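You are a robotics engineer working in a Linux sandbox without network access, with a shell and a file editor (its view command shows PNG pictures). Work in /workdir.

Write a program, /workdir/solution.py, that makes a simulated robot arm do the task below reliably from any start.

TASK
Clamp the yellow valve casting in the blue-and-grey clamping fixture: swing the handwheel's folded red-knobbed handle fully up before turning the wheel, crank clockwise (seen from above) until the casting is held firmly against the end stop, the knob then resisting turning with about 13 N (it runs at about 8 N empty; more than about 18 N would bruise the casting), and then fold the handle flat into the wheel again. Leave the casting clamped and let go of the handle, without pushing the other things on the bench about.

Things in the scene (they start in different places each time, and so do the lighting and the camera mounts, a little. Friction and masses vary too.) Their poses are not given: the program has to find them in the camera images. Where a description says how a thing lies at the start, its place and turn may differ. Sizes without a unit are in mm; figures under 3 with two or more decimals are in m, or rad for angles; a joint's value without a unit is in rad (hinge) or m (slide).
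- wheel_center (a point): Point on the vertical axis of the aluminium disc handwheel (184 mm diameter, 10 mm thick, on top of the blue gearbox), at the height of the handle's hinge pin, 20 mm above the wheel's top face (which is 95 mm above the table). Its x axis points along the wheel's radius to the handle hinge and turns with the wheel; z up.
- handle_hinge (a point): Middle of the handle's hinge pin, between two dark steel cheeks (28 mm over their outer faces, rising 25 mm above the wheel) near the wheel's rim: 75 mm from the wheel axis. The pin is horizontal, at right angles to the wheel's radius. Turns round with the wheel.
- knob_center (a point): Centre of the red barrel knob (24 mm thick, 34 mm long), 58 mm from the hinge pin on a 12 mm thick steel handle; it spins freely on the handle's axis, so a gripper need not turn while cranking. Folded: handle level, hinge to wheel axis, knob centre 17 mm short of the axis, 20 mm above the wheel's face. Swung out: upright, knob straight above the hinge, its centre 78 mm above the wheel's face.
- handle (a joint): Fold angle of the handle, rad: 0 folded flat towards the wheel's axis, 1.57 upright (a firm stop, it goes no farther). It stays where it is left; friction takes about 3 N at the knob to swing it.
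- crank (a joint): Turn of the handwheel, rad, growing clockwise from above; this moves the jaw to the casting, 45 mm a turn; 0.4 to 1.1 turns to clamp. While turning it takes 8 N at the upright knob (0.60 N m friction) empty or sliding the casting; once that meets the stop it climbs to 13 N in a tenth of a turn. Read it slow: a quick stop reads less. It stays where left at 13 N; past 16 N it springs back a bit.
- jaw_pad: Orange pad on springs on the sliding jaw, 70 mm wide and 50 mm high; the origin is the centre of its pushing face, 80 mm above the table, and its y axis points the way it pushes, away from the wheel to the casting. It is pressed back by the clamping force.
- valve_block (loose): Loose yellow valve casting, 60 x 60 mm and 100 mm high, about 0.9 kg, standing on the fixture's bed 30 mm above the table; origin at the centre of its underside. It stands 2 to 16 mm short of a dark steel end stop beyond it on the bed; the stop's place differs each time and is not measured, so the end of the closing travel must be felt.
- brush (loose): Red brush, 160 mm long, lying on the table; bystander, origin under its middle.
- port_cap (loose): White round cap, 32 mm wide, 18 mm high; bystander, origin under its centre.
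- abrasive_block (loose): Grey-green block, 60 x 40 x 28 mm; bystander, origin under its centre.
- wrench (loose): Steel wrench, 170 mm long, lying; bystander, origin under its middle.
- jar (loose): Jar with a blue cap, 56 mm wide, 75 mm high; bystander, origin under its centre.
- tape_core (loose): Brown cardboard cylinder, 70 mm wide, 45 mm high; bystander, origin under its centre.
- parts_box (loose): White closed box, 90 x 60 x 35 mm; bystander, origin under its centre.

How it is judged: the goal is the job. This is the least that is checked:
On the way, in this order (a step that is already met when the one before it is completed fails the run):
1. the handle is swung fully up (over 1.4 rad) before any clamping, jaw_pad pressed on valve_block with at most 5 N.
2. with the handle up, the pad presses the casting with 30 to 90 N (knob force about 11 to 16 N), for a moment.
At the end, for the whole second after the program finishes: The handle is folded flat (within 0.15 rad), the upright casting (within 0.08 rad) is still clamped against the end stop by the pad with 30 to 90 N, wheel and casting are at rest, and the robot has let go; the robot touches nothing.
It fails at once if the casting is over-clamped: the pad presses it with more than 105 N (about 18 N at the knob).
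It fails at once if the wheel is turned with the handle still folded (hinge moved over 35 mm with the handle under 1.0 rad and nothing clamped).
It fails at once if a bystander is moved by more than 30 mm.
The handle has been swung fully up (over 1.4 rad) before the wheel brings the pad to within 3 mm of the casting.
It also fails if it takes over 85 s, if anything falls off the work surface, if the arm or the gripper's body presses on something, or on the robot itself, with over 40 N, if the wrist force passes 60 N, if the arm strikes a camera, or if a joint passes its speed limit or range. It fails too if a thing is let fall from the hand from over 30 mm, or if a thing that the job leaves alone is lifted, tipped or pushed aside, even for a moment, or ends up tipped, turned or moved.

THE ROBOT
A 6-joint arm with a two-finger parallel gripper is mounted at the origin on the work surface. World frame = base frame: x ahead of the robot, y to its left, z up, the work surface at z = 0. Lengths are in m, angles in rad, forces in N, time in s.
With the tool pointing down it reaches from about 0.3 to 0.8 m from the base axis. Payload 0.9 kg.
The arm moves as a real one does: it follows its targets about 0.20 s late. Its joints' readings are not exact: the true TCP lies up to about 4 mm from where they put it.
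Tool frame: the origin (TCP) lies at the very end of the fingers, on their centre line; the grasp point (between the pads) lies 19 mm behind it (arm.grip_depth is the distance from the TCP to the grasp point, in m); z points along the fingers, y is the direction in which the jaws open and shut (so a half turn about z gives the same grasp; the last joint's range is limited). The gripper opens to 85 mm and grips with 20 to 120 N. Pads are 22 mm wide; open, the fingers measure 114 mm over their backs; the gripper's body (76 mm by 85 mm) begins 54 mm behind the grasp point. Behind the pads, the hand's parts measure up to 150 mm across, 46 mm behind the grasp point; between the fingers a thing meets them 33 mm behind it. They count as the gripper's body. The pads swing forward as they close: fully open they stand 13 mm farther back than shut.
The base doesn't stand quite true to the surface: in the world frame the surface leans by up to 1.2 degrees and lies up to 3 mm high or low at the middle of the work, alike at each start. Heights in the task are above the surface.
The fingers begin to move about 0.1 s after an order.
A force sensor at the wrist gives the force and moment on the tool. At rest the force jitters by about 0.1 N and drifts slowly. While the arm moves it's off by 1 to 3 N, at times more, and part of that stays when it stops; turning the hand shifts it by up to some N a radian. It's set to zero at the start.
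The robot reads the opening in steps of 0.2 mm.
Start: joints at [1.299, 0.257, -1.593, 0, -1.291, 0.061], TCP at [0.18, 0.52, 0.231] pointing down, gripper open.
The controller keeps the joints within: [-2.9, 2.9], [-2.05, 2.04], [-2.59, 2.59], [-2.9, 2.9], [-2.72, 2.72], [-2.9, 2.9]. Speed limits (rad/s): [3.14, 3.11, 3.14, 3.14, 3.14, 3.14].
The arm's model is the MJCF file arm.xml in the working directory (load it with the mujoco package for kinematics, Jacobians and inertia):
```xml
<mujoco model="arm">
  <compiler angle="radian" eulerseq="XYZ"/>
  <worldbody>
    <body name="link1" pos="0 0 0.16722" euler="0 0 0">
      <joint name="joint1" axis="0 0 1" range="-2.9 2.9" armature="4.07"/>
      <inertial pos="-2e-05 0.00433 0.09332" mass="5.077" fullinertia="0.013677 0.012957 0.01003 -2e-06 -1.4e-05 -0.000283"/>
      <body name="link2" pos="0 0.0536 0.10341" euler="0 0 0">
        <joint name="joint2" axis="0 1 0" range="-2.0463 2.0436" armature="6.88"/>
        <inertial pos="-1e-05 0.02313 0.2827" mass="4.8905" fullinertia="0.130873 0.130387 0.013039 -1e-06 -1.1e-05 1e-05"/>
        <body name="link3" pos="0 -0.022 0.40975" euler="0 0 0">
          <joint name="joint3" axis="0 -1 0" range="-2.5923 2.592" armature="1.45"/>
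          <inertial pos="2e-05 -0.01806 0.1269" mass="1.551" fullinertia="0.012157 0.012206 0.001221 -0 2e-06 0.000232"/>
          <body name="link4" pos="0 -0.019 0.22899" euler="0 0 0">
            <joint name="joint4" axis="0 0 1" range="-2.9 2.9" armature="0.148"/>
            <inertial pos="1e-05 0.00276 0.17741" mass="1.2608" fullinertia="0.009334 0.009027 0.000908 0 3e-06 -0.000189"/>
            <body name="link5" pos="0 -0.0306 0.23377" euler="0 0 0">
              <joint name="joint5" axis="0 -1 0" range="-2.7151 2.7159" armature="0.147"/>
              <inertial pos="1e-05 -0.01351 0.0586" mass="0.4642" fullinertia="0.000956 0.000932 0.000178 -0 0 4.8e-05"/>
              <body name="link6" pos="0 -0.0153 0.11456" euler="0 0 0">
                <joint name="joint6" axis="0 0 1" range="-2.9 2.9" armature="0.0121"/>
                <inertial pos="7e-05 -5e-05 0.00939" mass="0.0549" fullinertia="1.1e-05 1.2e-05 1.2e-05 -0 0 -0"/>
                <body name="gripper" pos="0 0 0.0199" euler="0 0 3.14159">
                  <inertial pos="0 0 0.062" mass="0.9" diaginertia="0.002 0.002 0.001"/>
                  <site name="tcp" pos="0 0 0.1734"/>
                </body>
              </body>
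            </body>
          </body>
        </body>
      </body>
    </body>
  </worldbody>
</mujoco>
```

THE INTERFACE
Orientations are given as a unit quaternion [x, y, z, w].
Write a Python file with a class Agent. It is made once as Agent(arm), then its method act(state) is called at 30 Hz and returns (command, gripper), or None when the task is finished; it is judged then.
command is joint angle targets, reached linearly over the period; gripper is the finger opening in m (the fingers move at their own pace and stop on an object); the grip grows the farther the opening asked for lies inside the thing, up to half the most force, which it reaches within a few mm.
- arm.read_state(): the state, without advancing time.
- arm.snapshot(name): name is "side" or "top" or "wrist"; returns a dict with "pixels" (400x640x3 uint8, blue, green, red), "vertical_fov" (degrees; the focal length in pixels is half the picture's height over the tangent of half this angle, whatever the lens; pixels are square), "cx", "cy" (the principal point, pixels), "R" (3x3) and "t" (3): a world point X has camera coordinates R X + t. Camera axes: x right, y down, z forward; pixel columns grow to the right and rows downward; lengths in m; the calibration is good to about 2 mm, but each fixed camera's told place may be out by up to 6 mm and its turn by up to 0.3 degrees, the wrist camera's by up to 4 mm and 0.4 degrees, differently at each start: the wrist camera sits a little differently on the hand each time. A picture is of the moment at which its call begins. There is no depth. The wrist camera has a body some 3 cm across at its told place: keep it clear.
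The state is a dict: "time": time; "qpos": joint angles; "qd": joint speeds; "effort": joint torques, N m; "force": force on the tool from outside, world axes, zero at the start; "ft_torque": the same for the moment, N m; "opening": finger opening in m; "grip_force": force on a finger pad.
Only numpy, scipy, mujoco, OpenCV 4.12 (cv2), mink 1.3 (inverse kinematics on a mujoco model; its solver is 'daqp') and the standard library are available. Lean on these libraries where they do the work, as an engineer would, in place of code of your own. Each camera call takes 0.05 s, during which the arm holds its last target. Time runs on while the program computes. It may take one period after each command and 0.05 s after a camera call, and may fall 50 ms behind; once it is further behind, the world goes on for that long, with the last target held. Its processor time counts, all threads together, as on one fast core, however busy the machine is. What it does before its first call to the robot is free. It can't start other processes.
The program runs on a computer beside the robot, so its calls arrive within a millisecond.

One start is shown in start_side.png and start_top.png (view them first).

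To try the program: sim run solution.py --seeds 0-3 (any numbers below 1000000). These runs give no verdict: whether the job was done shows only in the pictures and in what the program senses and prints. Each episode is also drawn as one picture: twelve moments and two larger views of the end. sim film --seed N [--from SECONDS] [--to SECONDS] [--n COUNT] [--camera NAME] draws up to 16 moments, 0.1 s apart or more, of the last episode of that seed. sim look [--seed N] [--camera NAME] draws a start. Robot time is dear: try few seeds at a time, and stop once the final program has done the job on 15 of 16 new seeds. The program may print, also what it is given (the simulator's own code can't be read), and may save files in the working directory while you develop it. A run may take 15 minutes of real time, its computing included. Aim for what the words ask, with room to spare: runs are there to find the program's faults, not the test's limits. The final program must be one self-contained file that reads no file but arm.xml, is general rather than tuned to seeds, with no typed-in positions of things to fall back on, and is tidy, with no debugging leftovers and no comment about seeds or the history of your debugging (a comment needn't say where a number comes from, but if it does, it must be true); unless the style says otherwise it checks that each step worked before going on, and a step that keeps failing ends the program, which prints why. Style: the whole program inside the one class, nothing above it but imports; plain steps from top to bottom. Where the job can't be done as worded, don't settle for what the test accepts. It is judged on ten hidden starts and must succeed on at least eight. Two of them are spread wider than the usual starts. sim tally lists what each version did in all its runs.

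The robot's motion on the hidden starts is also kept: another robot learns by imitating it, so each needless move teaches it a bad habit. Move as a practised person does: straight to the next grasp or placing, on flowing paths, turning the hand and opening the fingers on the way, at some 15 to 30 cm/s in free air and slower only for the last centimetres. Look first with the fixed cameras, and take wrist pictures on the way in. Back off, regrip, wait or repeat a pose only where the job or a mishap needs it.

View /workdir/start_side.png

View /workdir/start_top.png

```bash
cd /workdir; ls -la; cat arm.xml; sim --help; sim run --help; sim look --help; sim film --help; nproc
```

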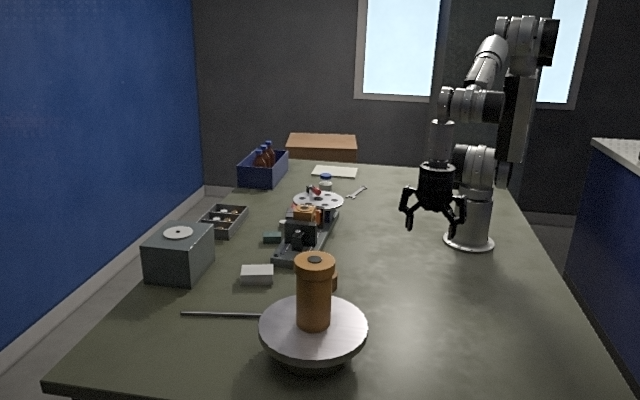

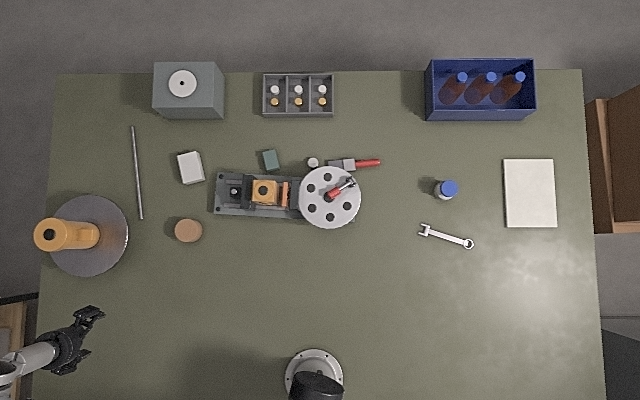

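```text
total 728
drwxr-xr-x  3 agent agent   4096 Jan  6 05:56 .
drwxr-xr-x 23 root  root    4096 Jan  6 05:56 ..
-rw-r--r--  1 agent agent   2078 Jan  1  1970 arm.xml
drwxr-xr-x  2 agent agent   4096 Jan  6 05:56 pics
-rw-r--r--  1 agent agent 348378 Jan  1  1970 start_side.png
-rw-r--r--  1 agent agent 374035 Jan  1  1970 start_top.png
<mujoco model="arm">
  <compiler angle="radian" eulerseq="XYZ"/>
  <worldbody>
    <body name="link1" pos="0 0 0.16722" euler="0 0 0">
      <joint name="joint1" axis="0 0 1" range="-2.9 2.9" armature="4.07"/>
      <inertial pos="-2e-05 0.00433 0.09332" mass="5.077" fullinertia="0.013677 0.012957 0.01003 -2e-06 -1.4e-05 -0.000283"/>
      <body name="link2" pos="0 0.0536 0.10341" euler="0 0 0">
        <joint name="joint2" axis="0 1 0" range="-2.0463 2.0436" armature="6.88"/>
        <inertial pos="-1e-05 0.02313 0.2827" mass="4.8905" fullinertia="0.130873 0.130387 0.013039 -1e-06 -1.1e-05 1e-05"/>
        <body name="link3" pos="0 -0.022 0.40975" euler="0 0 0">
          <joint name="joint3" axis="0 -1 0" range="-2.5923 2.592" armature="1.45"/>
          <inertial pos="2e-05 -0.01806 0.1269" mass="1.551" fullinertia="0.012157 0.012206 0.001221 -0 2e-06 0.000232"/>
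          <body name="link4" pos="0 -0.019 0.22899" euler="0 0 0">
            <joint name="joint4" axis="0 0 1" range="-2.9 2.9" armature="0.148"/>
            <inertial pos="1e-05 0.00276 0.17741" mass="1.2608" fullinertia="0.009334 0.009027 0.000908 0 3e-06 -0.000189"/>
            <body name="link5" pos="0 -0.0306 0.23377" euler="0 0 0">
              <joint name="joint5" axis="0 -1 0" range="-2.7151 2.7159" armature="0.147"/>
              <inertial pos="1e-05 -0.01351 0.0586" mass="0.4642" fullinertia="0.000956 0.000932 0.000178 -0 0 4.8e-05"/>
              <body name="link6" pos="0 -0.0153 0.11456" euler="0 0 0">
                <joint name="joint6" axis="0 0 1" range="-2.9 2.9" armature="0.0121"/>
                <inertial pos="7e-05 -5e-05 0.00939" mass="0.0549" fullinertia="1.1e-05 1.2e-05 1.2e-05 -0 0 -0"/>
                <body name="gripper" pos="0 0 0.0199" euler="0 0 3.14159">
                  <inertial pos="0 0 0.062" mass="0.9" diaginertia="0.002 0.002 0.001"/>
                  <site name="tcp" pos="0 0 0.1734"/>
                </body>
              </body>
            </body>
          </body>
        </body>
      </body>
    </body>
  </worldbody>
</mujoco>usage: sim [-h] {run,look,film,tally} ...

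positional arguments:
  {run,look,film,tally}

options:
  -h, --help            show this help message and exit
usage: sim run [-h] [--seeds SEEDS] [--film] program

positional arguments:
  program

options:
  -h, --help     show this help message and exit
  --seeds SEEDS
  --film
usage: sim look [-h] [--seed SEED] [--camera CAMERA]

options:
  -h, --help       show this help message and exit
  --seed SEED
  --camera CAMERA
usage: sim film [-h] [--seed SEED] [--from START] [--to STOP] [--n N]
                [--camera CAMERA]

options:
  -h, --help       show this help message and exit
  --seed SEED
  --from START
  --to STOP
  --n N
  --camera CAMERA
4
```

```bash
cd /workdir; for s in 0 1 2 3 4 5; do sim look --seed $s --camera top; done; sim look --seed 0 --camera wrist; sim look --seed 1; ls pics; python -c "
import cv2
a=cv2.imread('start_top.png');cv2.imwrite('pics/z.png',cv2.resize(a[130:260,190:400],None,fx=6,fy=6,interpolation=cv2.INTER_CUBIC))"
```

View /workdir/pics/z.png

```text
picture: /workdir/pics/look_1.png
picture: /workdir/pics/look_2.png
picture: /workdir/pics/look_3.png
picture: /workdir/pics/look_4.png
picture: /workdir/pics/look_5.png
picture: /workdir/pics/look_6.png
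picture: /workdir/pics/look_7.png
picture: /workdir/pics/look_8.png
look_1.png
look_2.png
look_3.png
look_4.png
look_5.png
look_6.png
look_7.png
look_8.png
```

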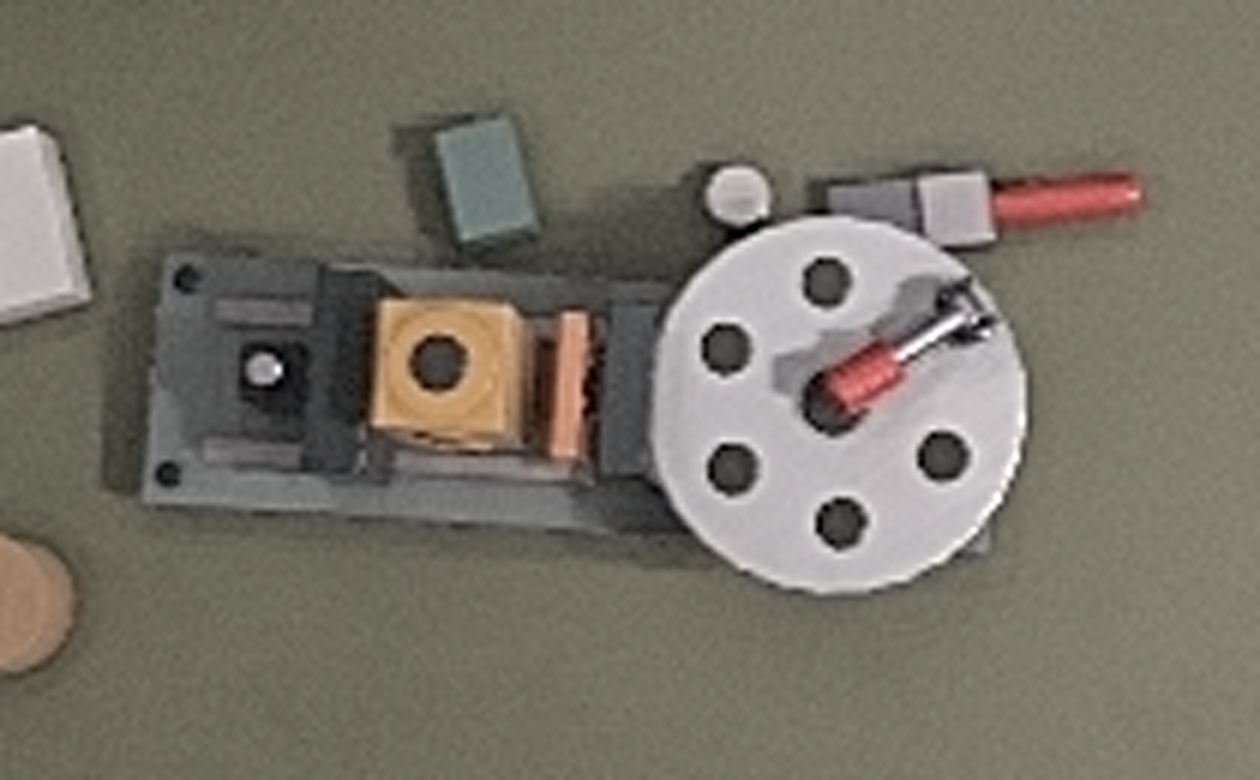

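```bash
cd /workdir; python -c "
import cv2,numpy as np
im=[cv2.imread(f'pics/look_{i}.png') for i in range(1,9)]
print([i.shape for i in im])
im=[cv2.resize(i,(640,400)) for i in im]
cv2.imwrite('pics/z.png',np.vstack([np.hstack(im[i:i+2]) for i in (0,2,4,6)]))"
```

View /workdir/pics/z.png

```text
[(400, 640, 3), (400, 640, 3), (400, 640, 3), (400, 640, 3), (400, 640, 3), (400, 640, 3), (400, 640, 3), (400, 640, 3)]
```

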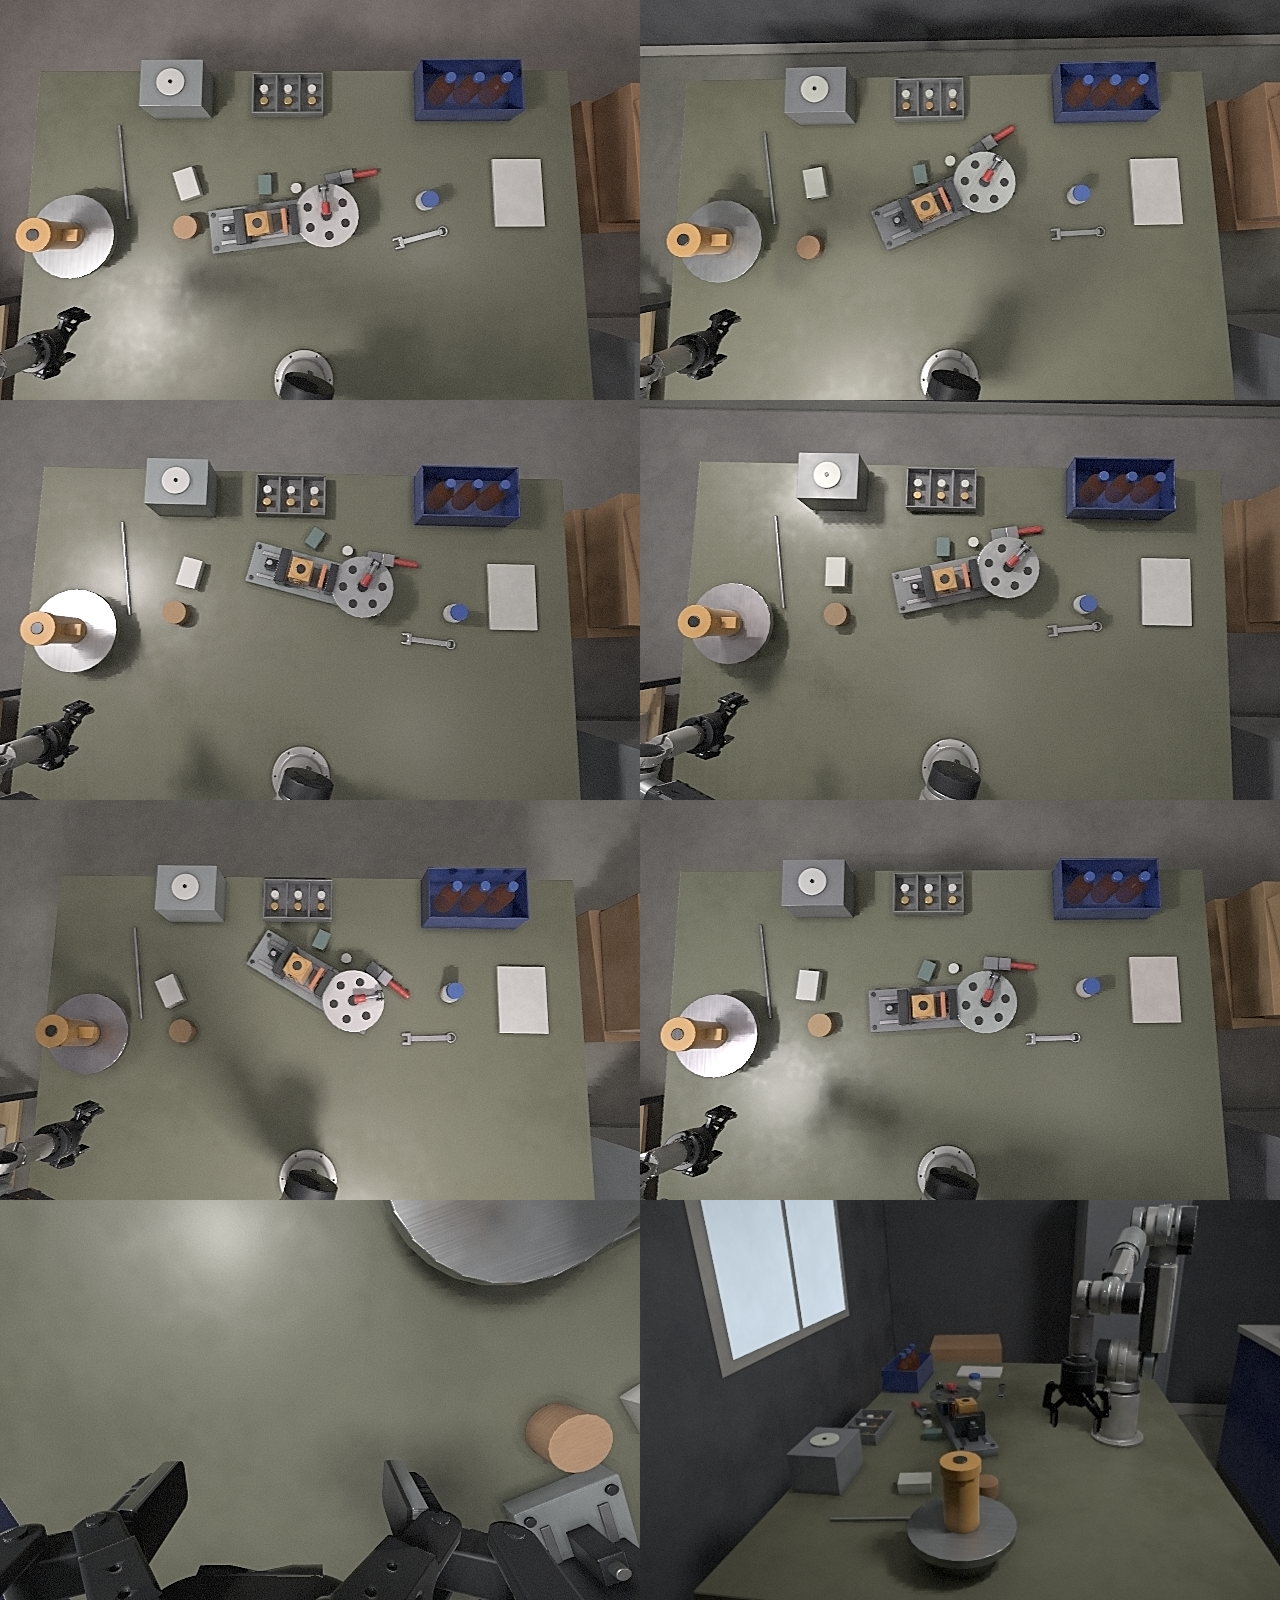

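```bash
cd /workdir; mkdir -p dev; cat > dev/probe0.py <<'E'
import numpy as np, pickle, time
class Agent:
    def __init__(s,arm): s.arm=arm
    def act(s,st):
        d={n:s.arm.snapshot(n) for n in('top','side','wrist')}; d['st']=st
        print(st, s.arm.grip_depth, [a for a in dir(s.arm) if a[0]!='_'])
        for n in('top','side','wrist'):
            c=d[n];print(n,c['vertical_fov'],c['cx'],c['cy'],np.round(c['R'],3),-np.array(c['R']).T@c['t'], c.keys())
        pickle.dump(d,open('dev/p0.pkl','wb'))
E
sim run dev/probe0.py --seeds 0; python - <<'E'
import pickle,mujoco,numpy as np
d=pickle.load(open('/workdir/dev/p0.pkl','rb'))
m=mujoco.MjModel.from_xml_path('/workdir/arm.xml');D=mujoco.MjData(m);D.qpos[:]=d['st']['qpos'];mujoco.mj_forward(m,D)
R=D.site_xmat[0].reshape(3,3);p=D.site_xpos[0];print(p,R.round(3))
c=d['wrist'];print(R.T@(-c['R'].T@c['t']-p),(R.T@c['R'].T).round(3))
E
```

```text
seed 0: ran (1.45 s)
  peaks (forces smoothed over 0.04 s; joint_speed as a share of its limit): {'wrist_N': 0.01, 'joint_speed': 0.0}
  printed:
    {'time': 0.0, 'qpos': array([ 1.29859695e+00,  2.57653380e-01, -1.59396799e+00,  6.92364214e-05,
           -1.29110338e+00,  6.05964782e-02]), 'qd': array([ 0.00102638, -0.00045486, -0.00185687, -0.00083732, -0.00211158,
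            0.00011826]), 'effort': array([ 9.61805736e-02, -2.03764507e+01,  1.29479033e+01, -6.00462324e-01,
            1.75947220e-02,  1.09339358e-02]), 'force': array([0., 0., 0.]), 'ft_torque': array([-6.97588499e-05, -9.81529304e-04,  5.93737284e-04]), 'grip_force': 0.0, 'opening': 0.0854} 0.0187 ['MotionError', 'grip_depth', 'read_state', 'snapshot']
    top 53.2284832421939 322.2630888703428 196.51213018918648 [[-0.007 -1.     0.012]
     [-0.993  0.006 -0.12 ]
     [ 0.12  -0.013 -0.993]] [ 0.39551859 -0.04051356  1.23017383] dict_keys(['pixels', 'vertical_fov', 'cx', 'cy', 'R', 't'])
    side 46.153018113364 322.7555718673172 199.2868993987388 [[-0.984 -0.176  0.017]
     [-0.076  0.334 -0.94 ]
     [ 0.16  -0.926 -0.342]] [0.26649775 1.49530606 0.66343038] dict_keys(['pixels', 'vertical_fov', 'cx', 'cy', 'R', 't'])
    wrist 62.40350291487851 318.36458495014887 199.38494696047306 [[ 0.945 -0.326  0.   ]
     [-0.313 -0.907  0.282]
     [-0.092 -0.267 -0.959]] [0.21747059 0.58191946 0.37279088] dict_keys(['pixels', 'vertical_fov', 'cx', 'cy', 'R', 't'])
1 run
[0.17957039 0.51954319 0.23073831] [[ 0.327  0.945 -0.   ]
 [ 0.945 -0.327 -0.001]
 [-0.001  0.    -1.   ]]
[ 0.07117446  0.01544235 -0.14213334] [[ 0.001 -0.96  -0.281]
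 [ 1.     0.001  0.001]
 [-0.    -0.281  0.96 ]]
```

```bash
cd /workdir; cat > dev/rect.py <<'E'
import pickle,cv2,numpy as np
def rect(c,cen,z,half,res):
    f=200/np.tan(np.radians(c['vertical_fov'])/2);K=np.array([[f,0,c['cx']],[0,f,c['cy']],[0,0,1]])
    H=K@np.c_[c['R'][:,0]*res,c['R'][:,1]*res,c['R']@[cen[0]-half,cen[1]-half,z]+c['t']]
    n=int(round(2*half/res))+1
    return cv2.warpPerspective(c['pixels'],H,(n,n),flags=cv2.WARP_INVERSE_MAP|cv2.INTER_CUBIC)
if __name__=='__main__':
    d=pickle.load(open('dev/p0.pkl','rb'))
    a=rect(d['top'],(.48,-.07),.095,.15,.0004)
    w=cv2.resize(d['wrist']['pixels'][220:400,60:560],None,fx=3,fy=3,interpolation=cv2.INTER_CUBIC)
    o=np.zeros((751+540,1500,3),np.uint8);o[:751,:751]=a;o[751:]=w
    cv2.imwrite('pics/z.png',o)
E
python dev/rect.py
```

View /workdir/pics/z.png

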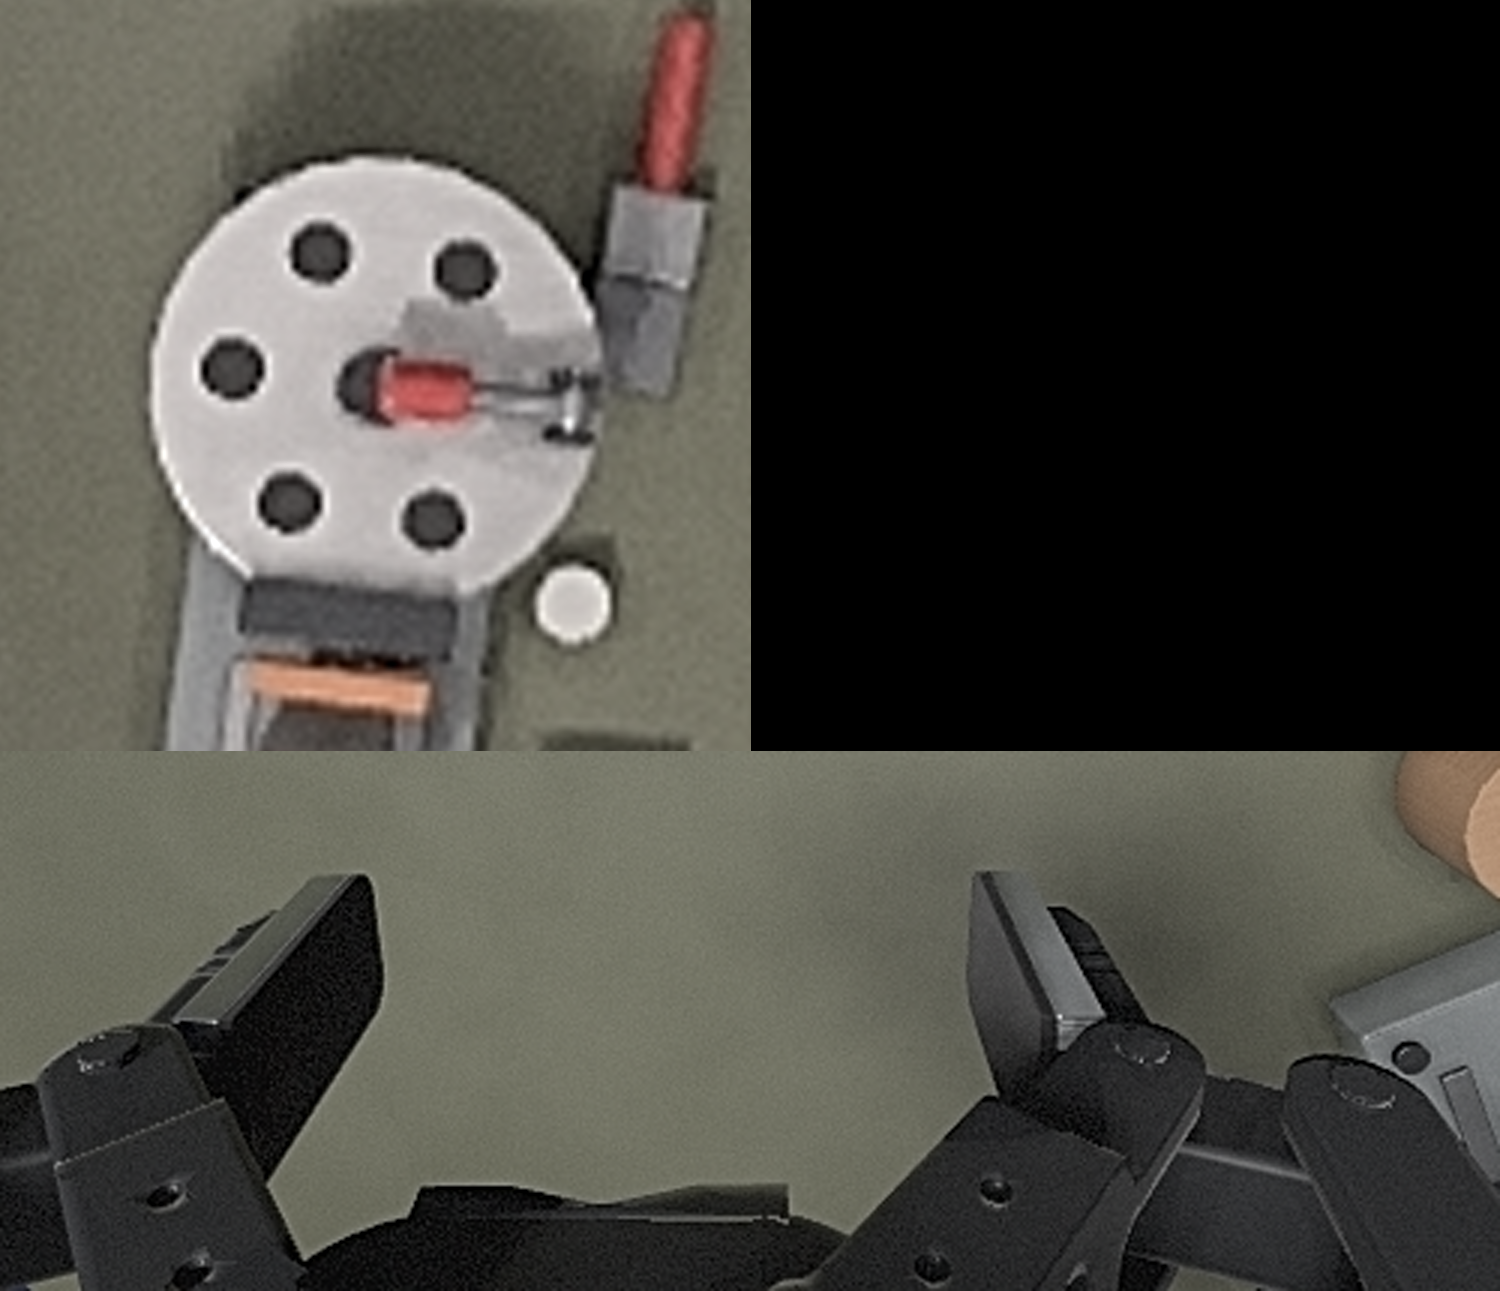

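```bash
cd /workdir; cat > dev/vis.py <<'E'
import cv2, numpy as np
from scipy.optimize import least_squares
class V:
    FACE_Z=.095; HOLE_RING=.058; HOLE_R=.0125; HOLE_ANGLES=np.radians([60,120,180,240,300])
    def project(self, cam, points):
        focal = cam["pixels"].shape[0] / 2 / np.tan(np.radians(cam["vertical_fov"]) / 2)
        local = points @ cam["R"].T + cam["t"]
        return focal * local[..., :2] / local[..., 2:] + [cam["cx"], cam["cy"]]
    def plan_view(self, cam, middle, half, step):
        n = round(half / step)
        corners = np.float32([[0, 0], [2 * n, 0], [2 * n, 2 * n], [0, 2 * n]])
        seen = self.project(cam, middle + np.c_[(corners - n) * step, np.zeros(4)])
        warp = cv2.getPerspectiveTransform(np.float32(seen), corners)
        return cv2.warpPerspective(cam["pixels"], warp, (2 * n + 1, 2 * n + 1))
    def dark_spots(self, cam, middle, half, step):
        grey = cv2.cvtColor(self.plan_view(cam, middle, half, step), cv2.COLOR_BGR2GRAY)
        n = round(1.5 * self.HOLE_R / step)
        radius = np.hypot(*np.mgrid[-n:n + 1, -n:n + 1])
        spot = np.float32(np.clip(radius - self.HOLE_R / step + 0.5, 0, 1))
        match = cv2.matchTemplate(np.float32(grey), spot, cv2.TM_CCOEFF_NORMED)
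        rows, cols = np.nonzero((match == cv2.dilate(match, np.ones((7, 7)))) & (match > 0.7))
        spots = []
        for r, c in zip(rows, cols):
            if 0 < min(r, c) and max(r, c) < len(match) - 1:
                lines = np.array([match[r, c - 1:c + 2], match[r - 1:r + 2, c]])
                peak = [c, r] + 0.5 * (lines[:, 0] - lines[:, 2]) / (lines @ [1, -2, 1] - 1e-9)
                spots.append(middle + np.r_[(peak + n - len(grey) // 2) * step, 0])
        return np.reshape(spots, (-1, 3))
E
cat > dev/t1.py <<'E'
import sys;sys.path.insert(0,'dev')
from vis import *
import pickle,time
d=pickle.load(open('dev/p0.pkl','rb'));v=V()
for i in range(1,7):
    c=dict(d['top']);c['pixels']=cv2.imread(f'pics/look_{i}.png')
    t=time.time();s=v.dark_spots(c,np.array([.5,0,.095]),.5,.0025);print(i,time.time()-t,len(s))
    for p in v.project(c,s): cv2.circle(c['pixels'],tuple(int(round(x)) for x in p),2,(0,255,0),-1)
    cv2.imwrite(f'dev/o{i}.png',c['pixels'])
im=[cv2.imread(f'dev/o{i}.png')[50:300,130:530] for i in range(1,7)]
cv2.imwrite('pics/z.png',np.vstack([np.hstack(im[:3]),np.hstack(im[3:])]))
E
python dev/t1.py
```

View /workdir/pics/z.png

```text
1 0.010614633560180664 6
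2 0.007019758224487305 6
3 0.006016731262207031 7
4 0.009212732315063477 7
5 0.009307384490966797 6
6 0.010437488555908203 6
```

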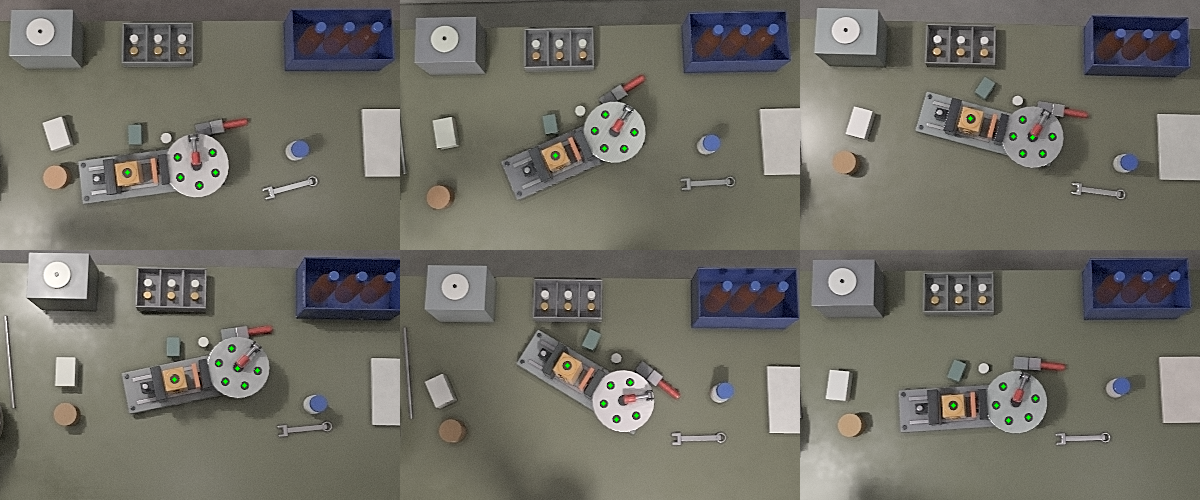

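```bash
cd /workdir; cat > solution.py <<'E'
import cv2
import mink
import mujoco
import numpy as np
from scipy.optimize import least_squares


class Agent:
    """Raises the handwheel's handle, cranks the casting tight by feel, and folds the handle again."""

    DT = 1 / 30
    LAG = 0.2
    UP = np.array([0.0, 0.0, 1.0])

    # The handwheel. Its pose is the middle of its top face and the bearing of the hinge from there.
    FACE_Z = 0.095
    HINGE_RADIUS = 0.075
    HINGE_HEIGHT = 0.020
    HANDLE_LENGTH = 0.058
    HOLE_RING = 0.058
    HOLE_RADIUS = 0.0125
    HOLE_BEARINGS = np.radians([60, 120, 180, 240, 300])

    # The hand.
    TIP_BELOW_KNOB = 0.010
    OPEN = 0.055

    def __init__(self, arm):
        self.arm = arm
        self.model = mujoco.MjModel.from_xml_path("arm.xml")
        self.measured = mink.Configuration(self.model)
        self.commanded = mink.Configuration(self.model)
        self.tcp_task = mink.FrameTask("tcp", "site", position_cost=1.0, orientation_cost=0.3)
        self.limits = [mink.ConfigurationLimit(self.model)]
        self.steps = self.job()

    def act(self, state):
        self.state = state
        self.measured.update(state["qpos"])
        pose = self.measured.get_transform_frame_to_world("tcp", "site")
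        self.tcp = pose.translation()
        self.tool = pose.rotation().as_matrix()
        try:
            return next(self.steps, None)
        except RuntimeError as failure:
            print("Stopped:", failure)
            return None

    def job(self):
        self.commanded.update(self.state["qpos"])
        self.target, self.yaw = self.tcp, np.arctan2(self.tool[1, 0], self.tool[0, 0])
        self.opening = self.state["opening"]
        self.centre, self.bearing = self.find_wheel(self.arm.snapshot("top"), np.array([0.5, 0, self.FACE_Z]), 0.5, 0.0025)[:2]
        print(self.centre, self.bearing)
        start, yaw0 = self.target, self.yaw
        goal = self.knob(0) + 0.06 * self.UP
        for s in self.ramp(3.5):
            via = np.r_[goal[:2], start[2] + 0.03]
            p = (1 - s) ** 3 * start + 3 * s * (1 - s) * via + s ** 3 * goal
            if s > 0.6 and round(self.state["time"] * 30) % 5 == 0:
                self.arm.snapshot("wrist")
            yield self.command(p, yaw0 + min(1, s * 1.3) * (self.bearing - yaw0))
        for _ in range(20):
            yield self.command(self.target, self.yaw)
        self.arm.snapshot("wrist")
        self.opening = 0.055
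        for _ in range(20):
            yield self.command(self.target, self.yaw)
        self.arm.snapshot("wrist")

    def ramp(self, duration):
        s = np.linspace(0, 1, max(2, round(duration / self.DT)) + 1)[1:]
        return s * s * (3 - 2 * s)

    @staticmethod
    def outward(bearing):
        return np.stack([np.cos(bearing), np.sin(bearing), 0 * bearing], axis=-1)

    def knob(self, fold):
        out = self.outward(self.bearing)
        hinge = self.centre + self.HINGE_RADIUS * out + self.HINGE_HEIGHT * self.UP
        return hinge + self.HANDLE_LENGTH * (np.sin(fold) * self.UP - np.cos(fold) * out)

    def command(self, position, yaw):
        """Joint targets that put the TCP at a position, pointing down."""
        self.target, self.yaw = position, yaw
        rotation = mink.SO3.from_z_radians(yaw) @ mink.SO3.from_x_radians(np.pi)
        self.tcp_task.set_target(mink.SE3.from_rotation_and_translation(rotation, position))
        for _ in range(3):
            speed = mink.solve_ik(self.commanded, [self.tcp_task], 1.0, "daqp", 1e-8, limits=self.limits)
            self.commanded.integrate_inplace(speed, 1.0)
        return self.commanded.q, self.opening

    def project(self, cam, points):
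        focal = cam["pixels"].shape[0] / 2 / np.tan(np.radians(cam["vertical_fov"]) / 2)
        local = points @ cam["R"].T + cam["t"]
        return focal * local[..., :2] / local[..., 2:] + [cam["cx"], cam["cy"]]

    def plan_view(self, cam, middle, half, step):
        """The picture redrawn on a level square round a point: x along the columns, y along the rows."""
        n = round(half / step)
        corners = np.float32([[0, 0], [2 * n, 0], [2 * n, 2 * n], [0, 2 * n]])
        seen = self.project(cam, middle + np.c_[(corners - n) * step, np.zeros(4)])
        warp = cv2.getPerspectiveTransform(np.float32(seen), corners)
        return cv2.warpPerspective(cam["pixels"], warp, (2 * n + 1, 2 * n + 1))

    def dark_spots(self, cam, middle, half, step):
        """Centres of all hole-sized dark discs on a level square round a point."""
        grey = cv2.cvtColor(self.plan_view(cam, middle, half, step), cv2.COLOR_BGR2GRAY)
        n = round(1.5 * self.HOLE_RADIUS / step)
        radius = np.hypot(*np.mgrid[-n:n + 1, -n:n + 1])
        disc = np.clip(radius - self.HOLE_RADIUS / step + 0.5, 0, 1)
        match = cv2.matchTemplate(np.float32(grey), np.float32(disc), cv2.TM_CCOEFF_NORMED)
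        peaks = (match == cv2.dilate(match, np.ones((7, 7)))) & (match > 0.7)
        spots = []
        for row, col in np.argwhere(peaks[1:-1, 1:-1]) + 1:
            lines = np.array([match[row, col - 1:col + 2], match[row - 1:row + 2, col]])
            peak = [col, row] + 0.5 * (lines[:, 0] - lines[:, 2]) / (lines @ [1, -2, 1] - 1e-9)
            spots.append(middle + np.r_[(peak + n - len(grey) // 2) * step, 0])
        return np.reshape(spots, (-1, 3))

    def holes(self, centre, bearing):
        return centre + self.HOLE_RING * self.outward(bearing + self.HOLE_BEARINGS)

    def find_wheel(self, cam, middle, half, step):
        spots = self.dark_spots(cam, middle, half, step)
        best = None
        for a in spots:
            for b in spots:
                if abs(np.linalg.norm(b - a) - self.HOLE_RING) > 0.007:
                    continue
                for hole in self.HOLE_BEARINGS[:-1]:
                    bearing = np.arctan2(*(b - a)[1::-1]) - 2 * np.pi / 3 - hole
                    centre = a - self.HOLE_RING * self.outward(bearing + hole)
                    gaps = np.linalg.norm(self.holes(centre, bearing)[:, None] - spots, axis=2)
                    cost = np.minimum(gaps.min(1), 0.012).sum()
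                    if best is None or cost < best[0]:
                        best = cost, centre, bearing, gaps
        _, centre, bearing, gaps = best
        found = gaps.min(1) < 0.012
        seen = self.project(cam, spots[gaps.argmin(1)[found]])
        def err(x):
            return np.r_[(self.project(cam, self.holes(x[:3], x[3])[found]) - seen).ravel(), (x[2] - self.FACE_Z) * 60]
        fit = least_squares(err, np.r_[centre, bearing], method="lm")
        return fit.x[:3], (fit.x[3] + np.pi) % (2 * np.pi) - np.pi, found.sum(), fit.fun
E
cat > dev/wrap.py <<'E'


import pickle, os, glob
_Base = Agent
class _Arm:
    def __init__(s, arm, o): s.a = arm; s.o = o; s.grip_depth = arm.grip_depth
    def read_state(s): return s.a.read_state()
    def snapshot(s, n):
        st = s.a.read_state(); c = s.a.snapshot(n); s.o.pics.append((n, st, c)); return c
class Agent(_Base):
    def __init__(s, arm):
        s.pics = []; s.log = []
        super().__init__(_Arm(arm, s))
    def act(s, st):
        try: r = super().act(st)
        except Exception:
            import traceback; print(traceback.format_exc()); r = None
        g = s.steps.gi_yieldfrom
        d = {k: np.copy(v) for k, v in s.__dict__.items() if isinstance(v, (float, np.ndarray))}
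        d.update(st); d['cmd_open'] = s.opening; d['phase'] = g.gi_code.co_name if g else ''
        s.log.append(d)
        if r is None:
            s.arm.snapshot('top'); s.arm.snapshot('wrist')
            n = len(glob.glob('dev/log_*.pkl')); print('log', n)
            pickle.dump((s.log, s.pics), open(f'dev/log_{n}.pkl', 'wb'))
        return r
E
cat > dev/run.sh <<'E'
cd /workdir; cat solution.py dev/wrap.py > dev/logged.py; sim run dev/logged.py --seeds $1
E
sh dev/run.sh 0
cat > dev/t2.py <<'E'
import sys;sys.path.insert(0,'.')
from solution import *
import pickle
log,pics=pickle.load(open(f'dev/log_{sys.argv[1]}.pkl','rb'));a=Agent(None)
np.set_printoptions(precision=4,suppress=True,linewidth=200)
ims=[]
for n,st,c in pics:
    if n!='wrist':continue
    a.measured.update(st['qpos']);T=a.measured.get_transform_frame_to_world('tcp','site');R=T.rotation().as_matrix();p=T.translation()
    print(round(st['time'],2),p,R.T@(-c['R'].T@c['t']-p),end=' ')
    try: print(a.find_wheel(c,log[1]['centre'],.11,.001))
    except Exception as e: print(e)
    ims.append(c['pixels'])
ims=([ims[0]*0]*6+ims)[-6:]
cv2.imwrite('pics/z.png',np.vstack([np.hstack(ims[i:i+2]) for i in (0,2,4)]))
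E
python dev/t2.py 0
```

View /workdir/pics/z.png

```text
seed 0: ran (6.78 s)
  peaks (forces smoothed over 0.04 s; joint_speed as a share of its limit): {'wrist_N': 0.77, 'joint_speed': 0.33}
  printed:
    [ 0.48059797 -0.06533065  0.09579224] 0.12345943809492876
    log 0
seed 0 drawn, picture: /workdir/pics/film_2_0.png
1 run
2.18 [ 0.4707 -0.0185  0.2422] [ 0.0712  0.0154 -0.1421] (array([ 0.4705, -0.0653,  0.0948]), np.float64(0.1283547364368749), np.int64(5), array([-0.0603,  0.0609,  0.0223, -0.0339,  0.0254, -0.1435, -0.0057,  0.1924,  0.0218, -0.0776, -0.0122]))
2.33 [ 0.4792 -0.0344  0.2376] [ 0.0712  0.0154 -0.1421] (array([ 0.4705, -0.0651,  0.0951]), np.float64(0.12754209838915997), np.int64(5), array([-0.0378,  0.0764, -0.0528, -0.0706,  0.0234, -0.1365,  0.1067,  0.1222, -0.0336,  0.0015,  0.0043]))
2.65 [ 0.4897 -0.0514  0.2269] [ 0.0712  0.0154 -0.1421] (array([ 0.4705, -0.0647,  0.0954]), np.float64(0.12654021942147775), np.int64(5), array([-0.0432,  0.06  , -0.0179,  0.0024, -0.041 , -0.1052,  0.0524, -0.013 ,  0.0487,  0.0463,  0.024 ]))
2.83 [ 0.4935 -0.0573  0.2187] [ 0.0712  0.0154 -0.1421] (array([ 0.4705, -0.0647,  0.0955]), np.float64(0.1269355536846941), np.int64(5), array([-0.0591,  0.118 , -0.0072, -0.0282, -0.0661, -0.091 ,  0.0143, -0.0415,  0.1131,  0.0307,  0.032 ]))
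3.18 [ 0.4979 -0.062   0.2037] [ 0.0712  0.0154 -0.1421] (array([ 0.4706, -0.0648,  0.0956]), np.float64(0.12635641186810265), np.int64(5), array([-0.0643,  0.1023, -0.0002, -0.0827, -0.0163, -0.036 ,  0.0078, -0.0202,  0.072 ,  0.0271,  0.0377]))
3.33 [ 0.4976 -0.0627  0.1957] [ 0.0712  0.0154 -0.1421] (array([ 0.4706, -0.0648,  0.0956]), np.float64(0.12588458180809603), np.int64(5), array([-0.0421,  0.0706, -0.0067, -0.0372, -0.0624, -0.1063,  0.1164,  0.0297, -0.004 ,  0.0329,  0.0336]))
3.65 [ 0.4976 -0.0631  0.1844] [ 0.0712  0.0154 -0.1421] (array([ 0.4705, -0.0648,  0.0954]), np.float64(0.12563213020745678), np.int64(5), array([-0.063 ,  0.1547, -0.0637, -0.1731, -0.1624, -0.1929,  0.4553,  0.063 , -0.1564,  0.1232,  0.027 ]))
3.83 [ 0.4974 -0.0632  0.1792] [ 0.0712  0.0154 -0.1421] (array([ 0.4705, -0.0649,  0.0953]), np.float64(0.12578217572974904), np.int64(5), array([-0.0384,  0.0925, -0.0363, -0.1683, -0.1629, -0.1361,  0.4819,  0.081 , -0.2308,  0.1122,  0.0202]))
4.62 [ 0.4975 -0.0632  0.1758] [ 0.0712  0.0154 -0.1421] (array([ 0.4705, -0.0649,  0.0953]), np.float64(0.12582787765695613), np.int64(5), array([-0.0213,  0.1923, -0.1495, -0.1817, -0.1491, -0.2302,  0.4987,  0.0655, -0.1701,  0.1243,  0.0182]))
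5.33 [ 0.4975 -0.0632  0.1758] [ 0.0712  0.0154 -0.1421] cannot unpack non-iterable NoneType object
5.43 [ 0.4975 -0.0632  0.1758] [ 0.0712  0.0154 -0.1421] cannot unpack non-iterable NoneType object
```

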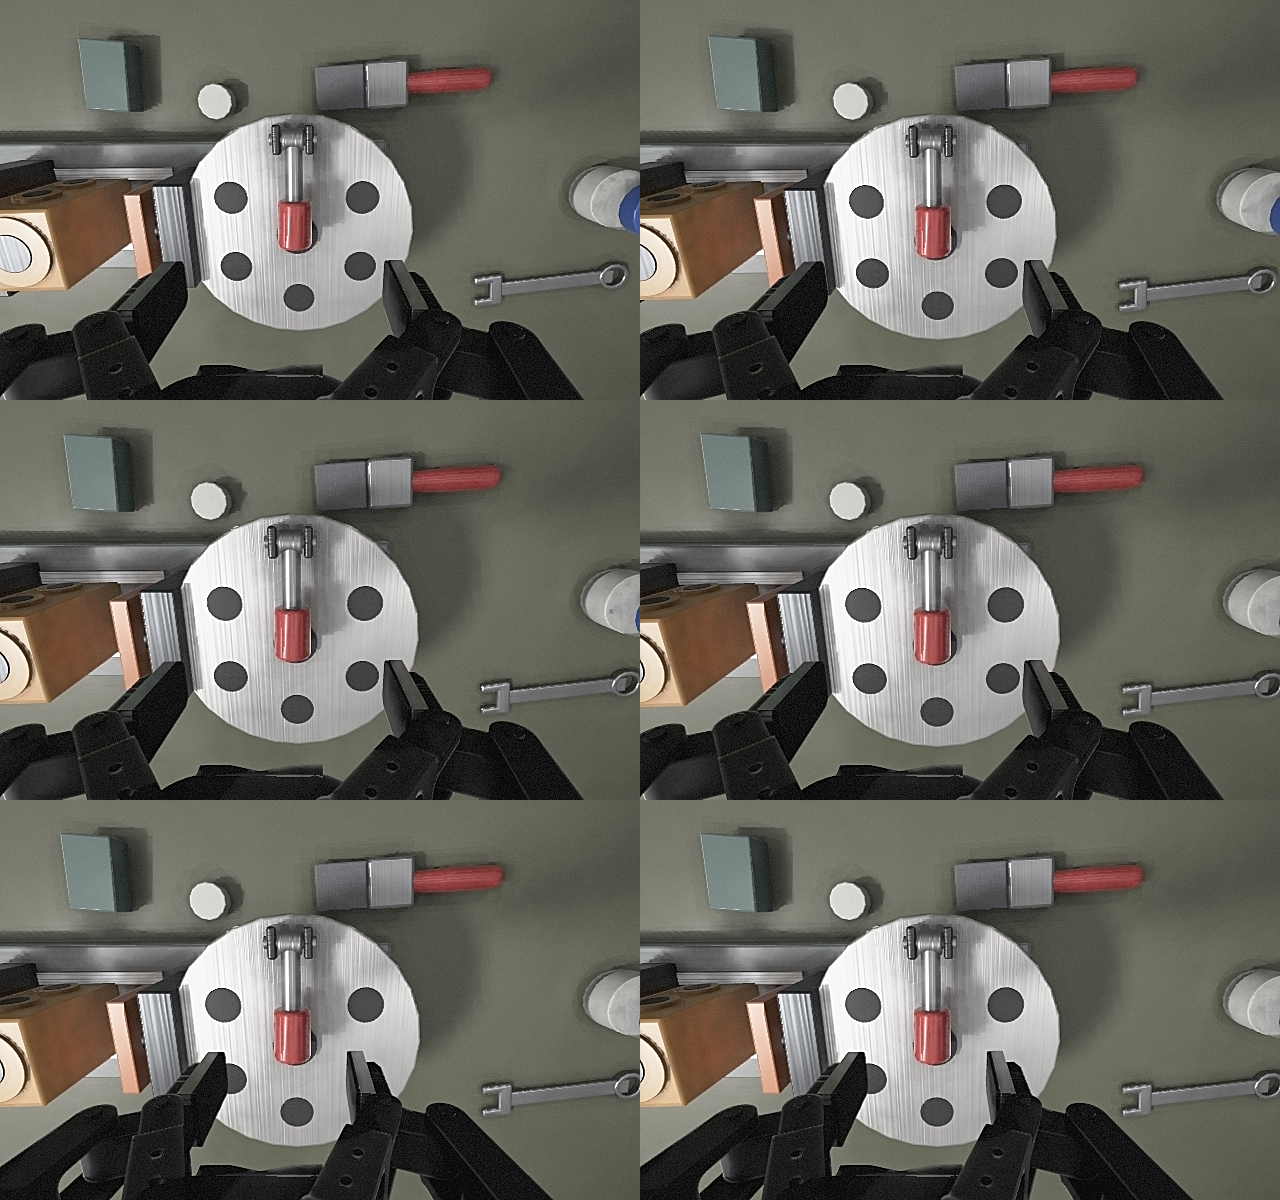

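```bash
cd /workdir; cat > dev/t3.py <<'E'
import sys;sys.path.insert(0,'.')
from solution import *
import pickle
from scipy.ndimage import map_coordinates
log,pics=pickle.load(open(f'dev/log_0.pkl','rb'));a=Agent(None)
for n,st,c in pics[1:8]:
    cen,b,_,_=a.find_wheel(c,log[1]['centre'],.11,.001)
    g=cv2.cvtColor(c['pixels'],cv2.COLOR_BGR2GRAY).astype(float);P=[]
    for th in np.radians(np.r_[-150:-20:2,20:50:2,140:200:2]):
        r=np.arange(.085,.099,.0001);uv=a.project(c,cen+r[:,None]*a.outward(np.array(b+th)))
        v=np.diff(cv2.GaussianBlur(map_coordinates(g,uv.T[::-1],order=1),(1,31),5).ravel());P.append((th,r[v.argmin()]))
    P=np.array(P);f=least_squares(lambda x:x[0]+x[1]*np.cos(P[:,0])+x[2]*np.sin(P[:,0])-P[:,1],[.092,0,0],loss='cauchy',f_scale=.0004);print(f.x)
n,st,c=pics[1]
a.measured.update(st['qpos']);T=a.measured.get_transform_frame_to_world('tcp','site');R=T.rotation().as_matrix();p=T.translation()
pts=np.array([[x,y,z] for x in(.011,-.011) for y in (.0427,-.0427) for z in (-.013,-.0505)])
uv=a.project(c,p+pts@R.T);print(uv)
im=cv2.resize(pickle.load(open('dev/p0.pkl','rb'))['wrist']['pixels'][240:360,120:460],None,fx=5,fy=5,interpolation=cv2.INTER_CUBIC)
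for u in uv: cv2.circle(im,tuple(int(x) for x in (u+.5-[120,240])*5),3,(0,0,255),-1)
cv2.imwrite('pics/z.png',im)
E
python dev/t3.py
```

View /workdir/pics/z.png

```text
[9.00248990e-02 5.48980368e-05 4.59254537e-04]
[0.09001658 0.00016491 0.00026986]
[0.08995107 0.00032372 0.00013957]
[8.99242510e-02 3.01497987e-04 7.25101631e-05]
[8.99282910e-02 3.25682914e-04 7.98925968e-05]
[8.99244950e-02 2.73600003e-04 5.18464263e-05]
[ 8.99578672e-02  2.29130265e-04 -8.98384176e-05]
[[382.06021525 249.83792139]
 [403.9538016  300.31155796]
 [181.80203716 249.69263823]
 [134.93955964 300.13716114]
 [379.33923191 295.14206416]
 [399.1329093  357.49311308]
 [187.49576011 295.01618311]
 [145.08751216 357.35064662]]
```

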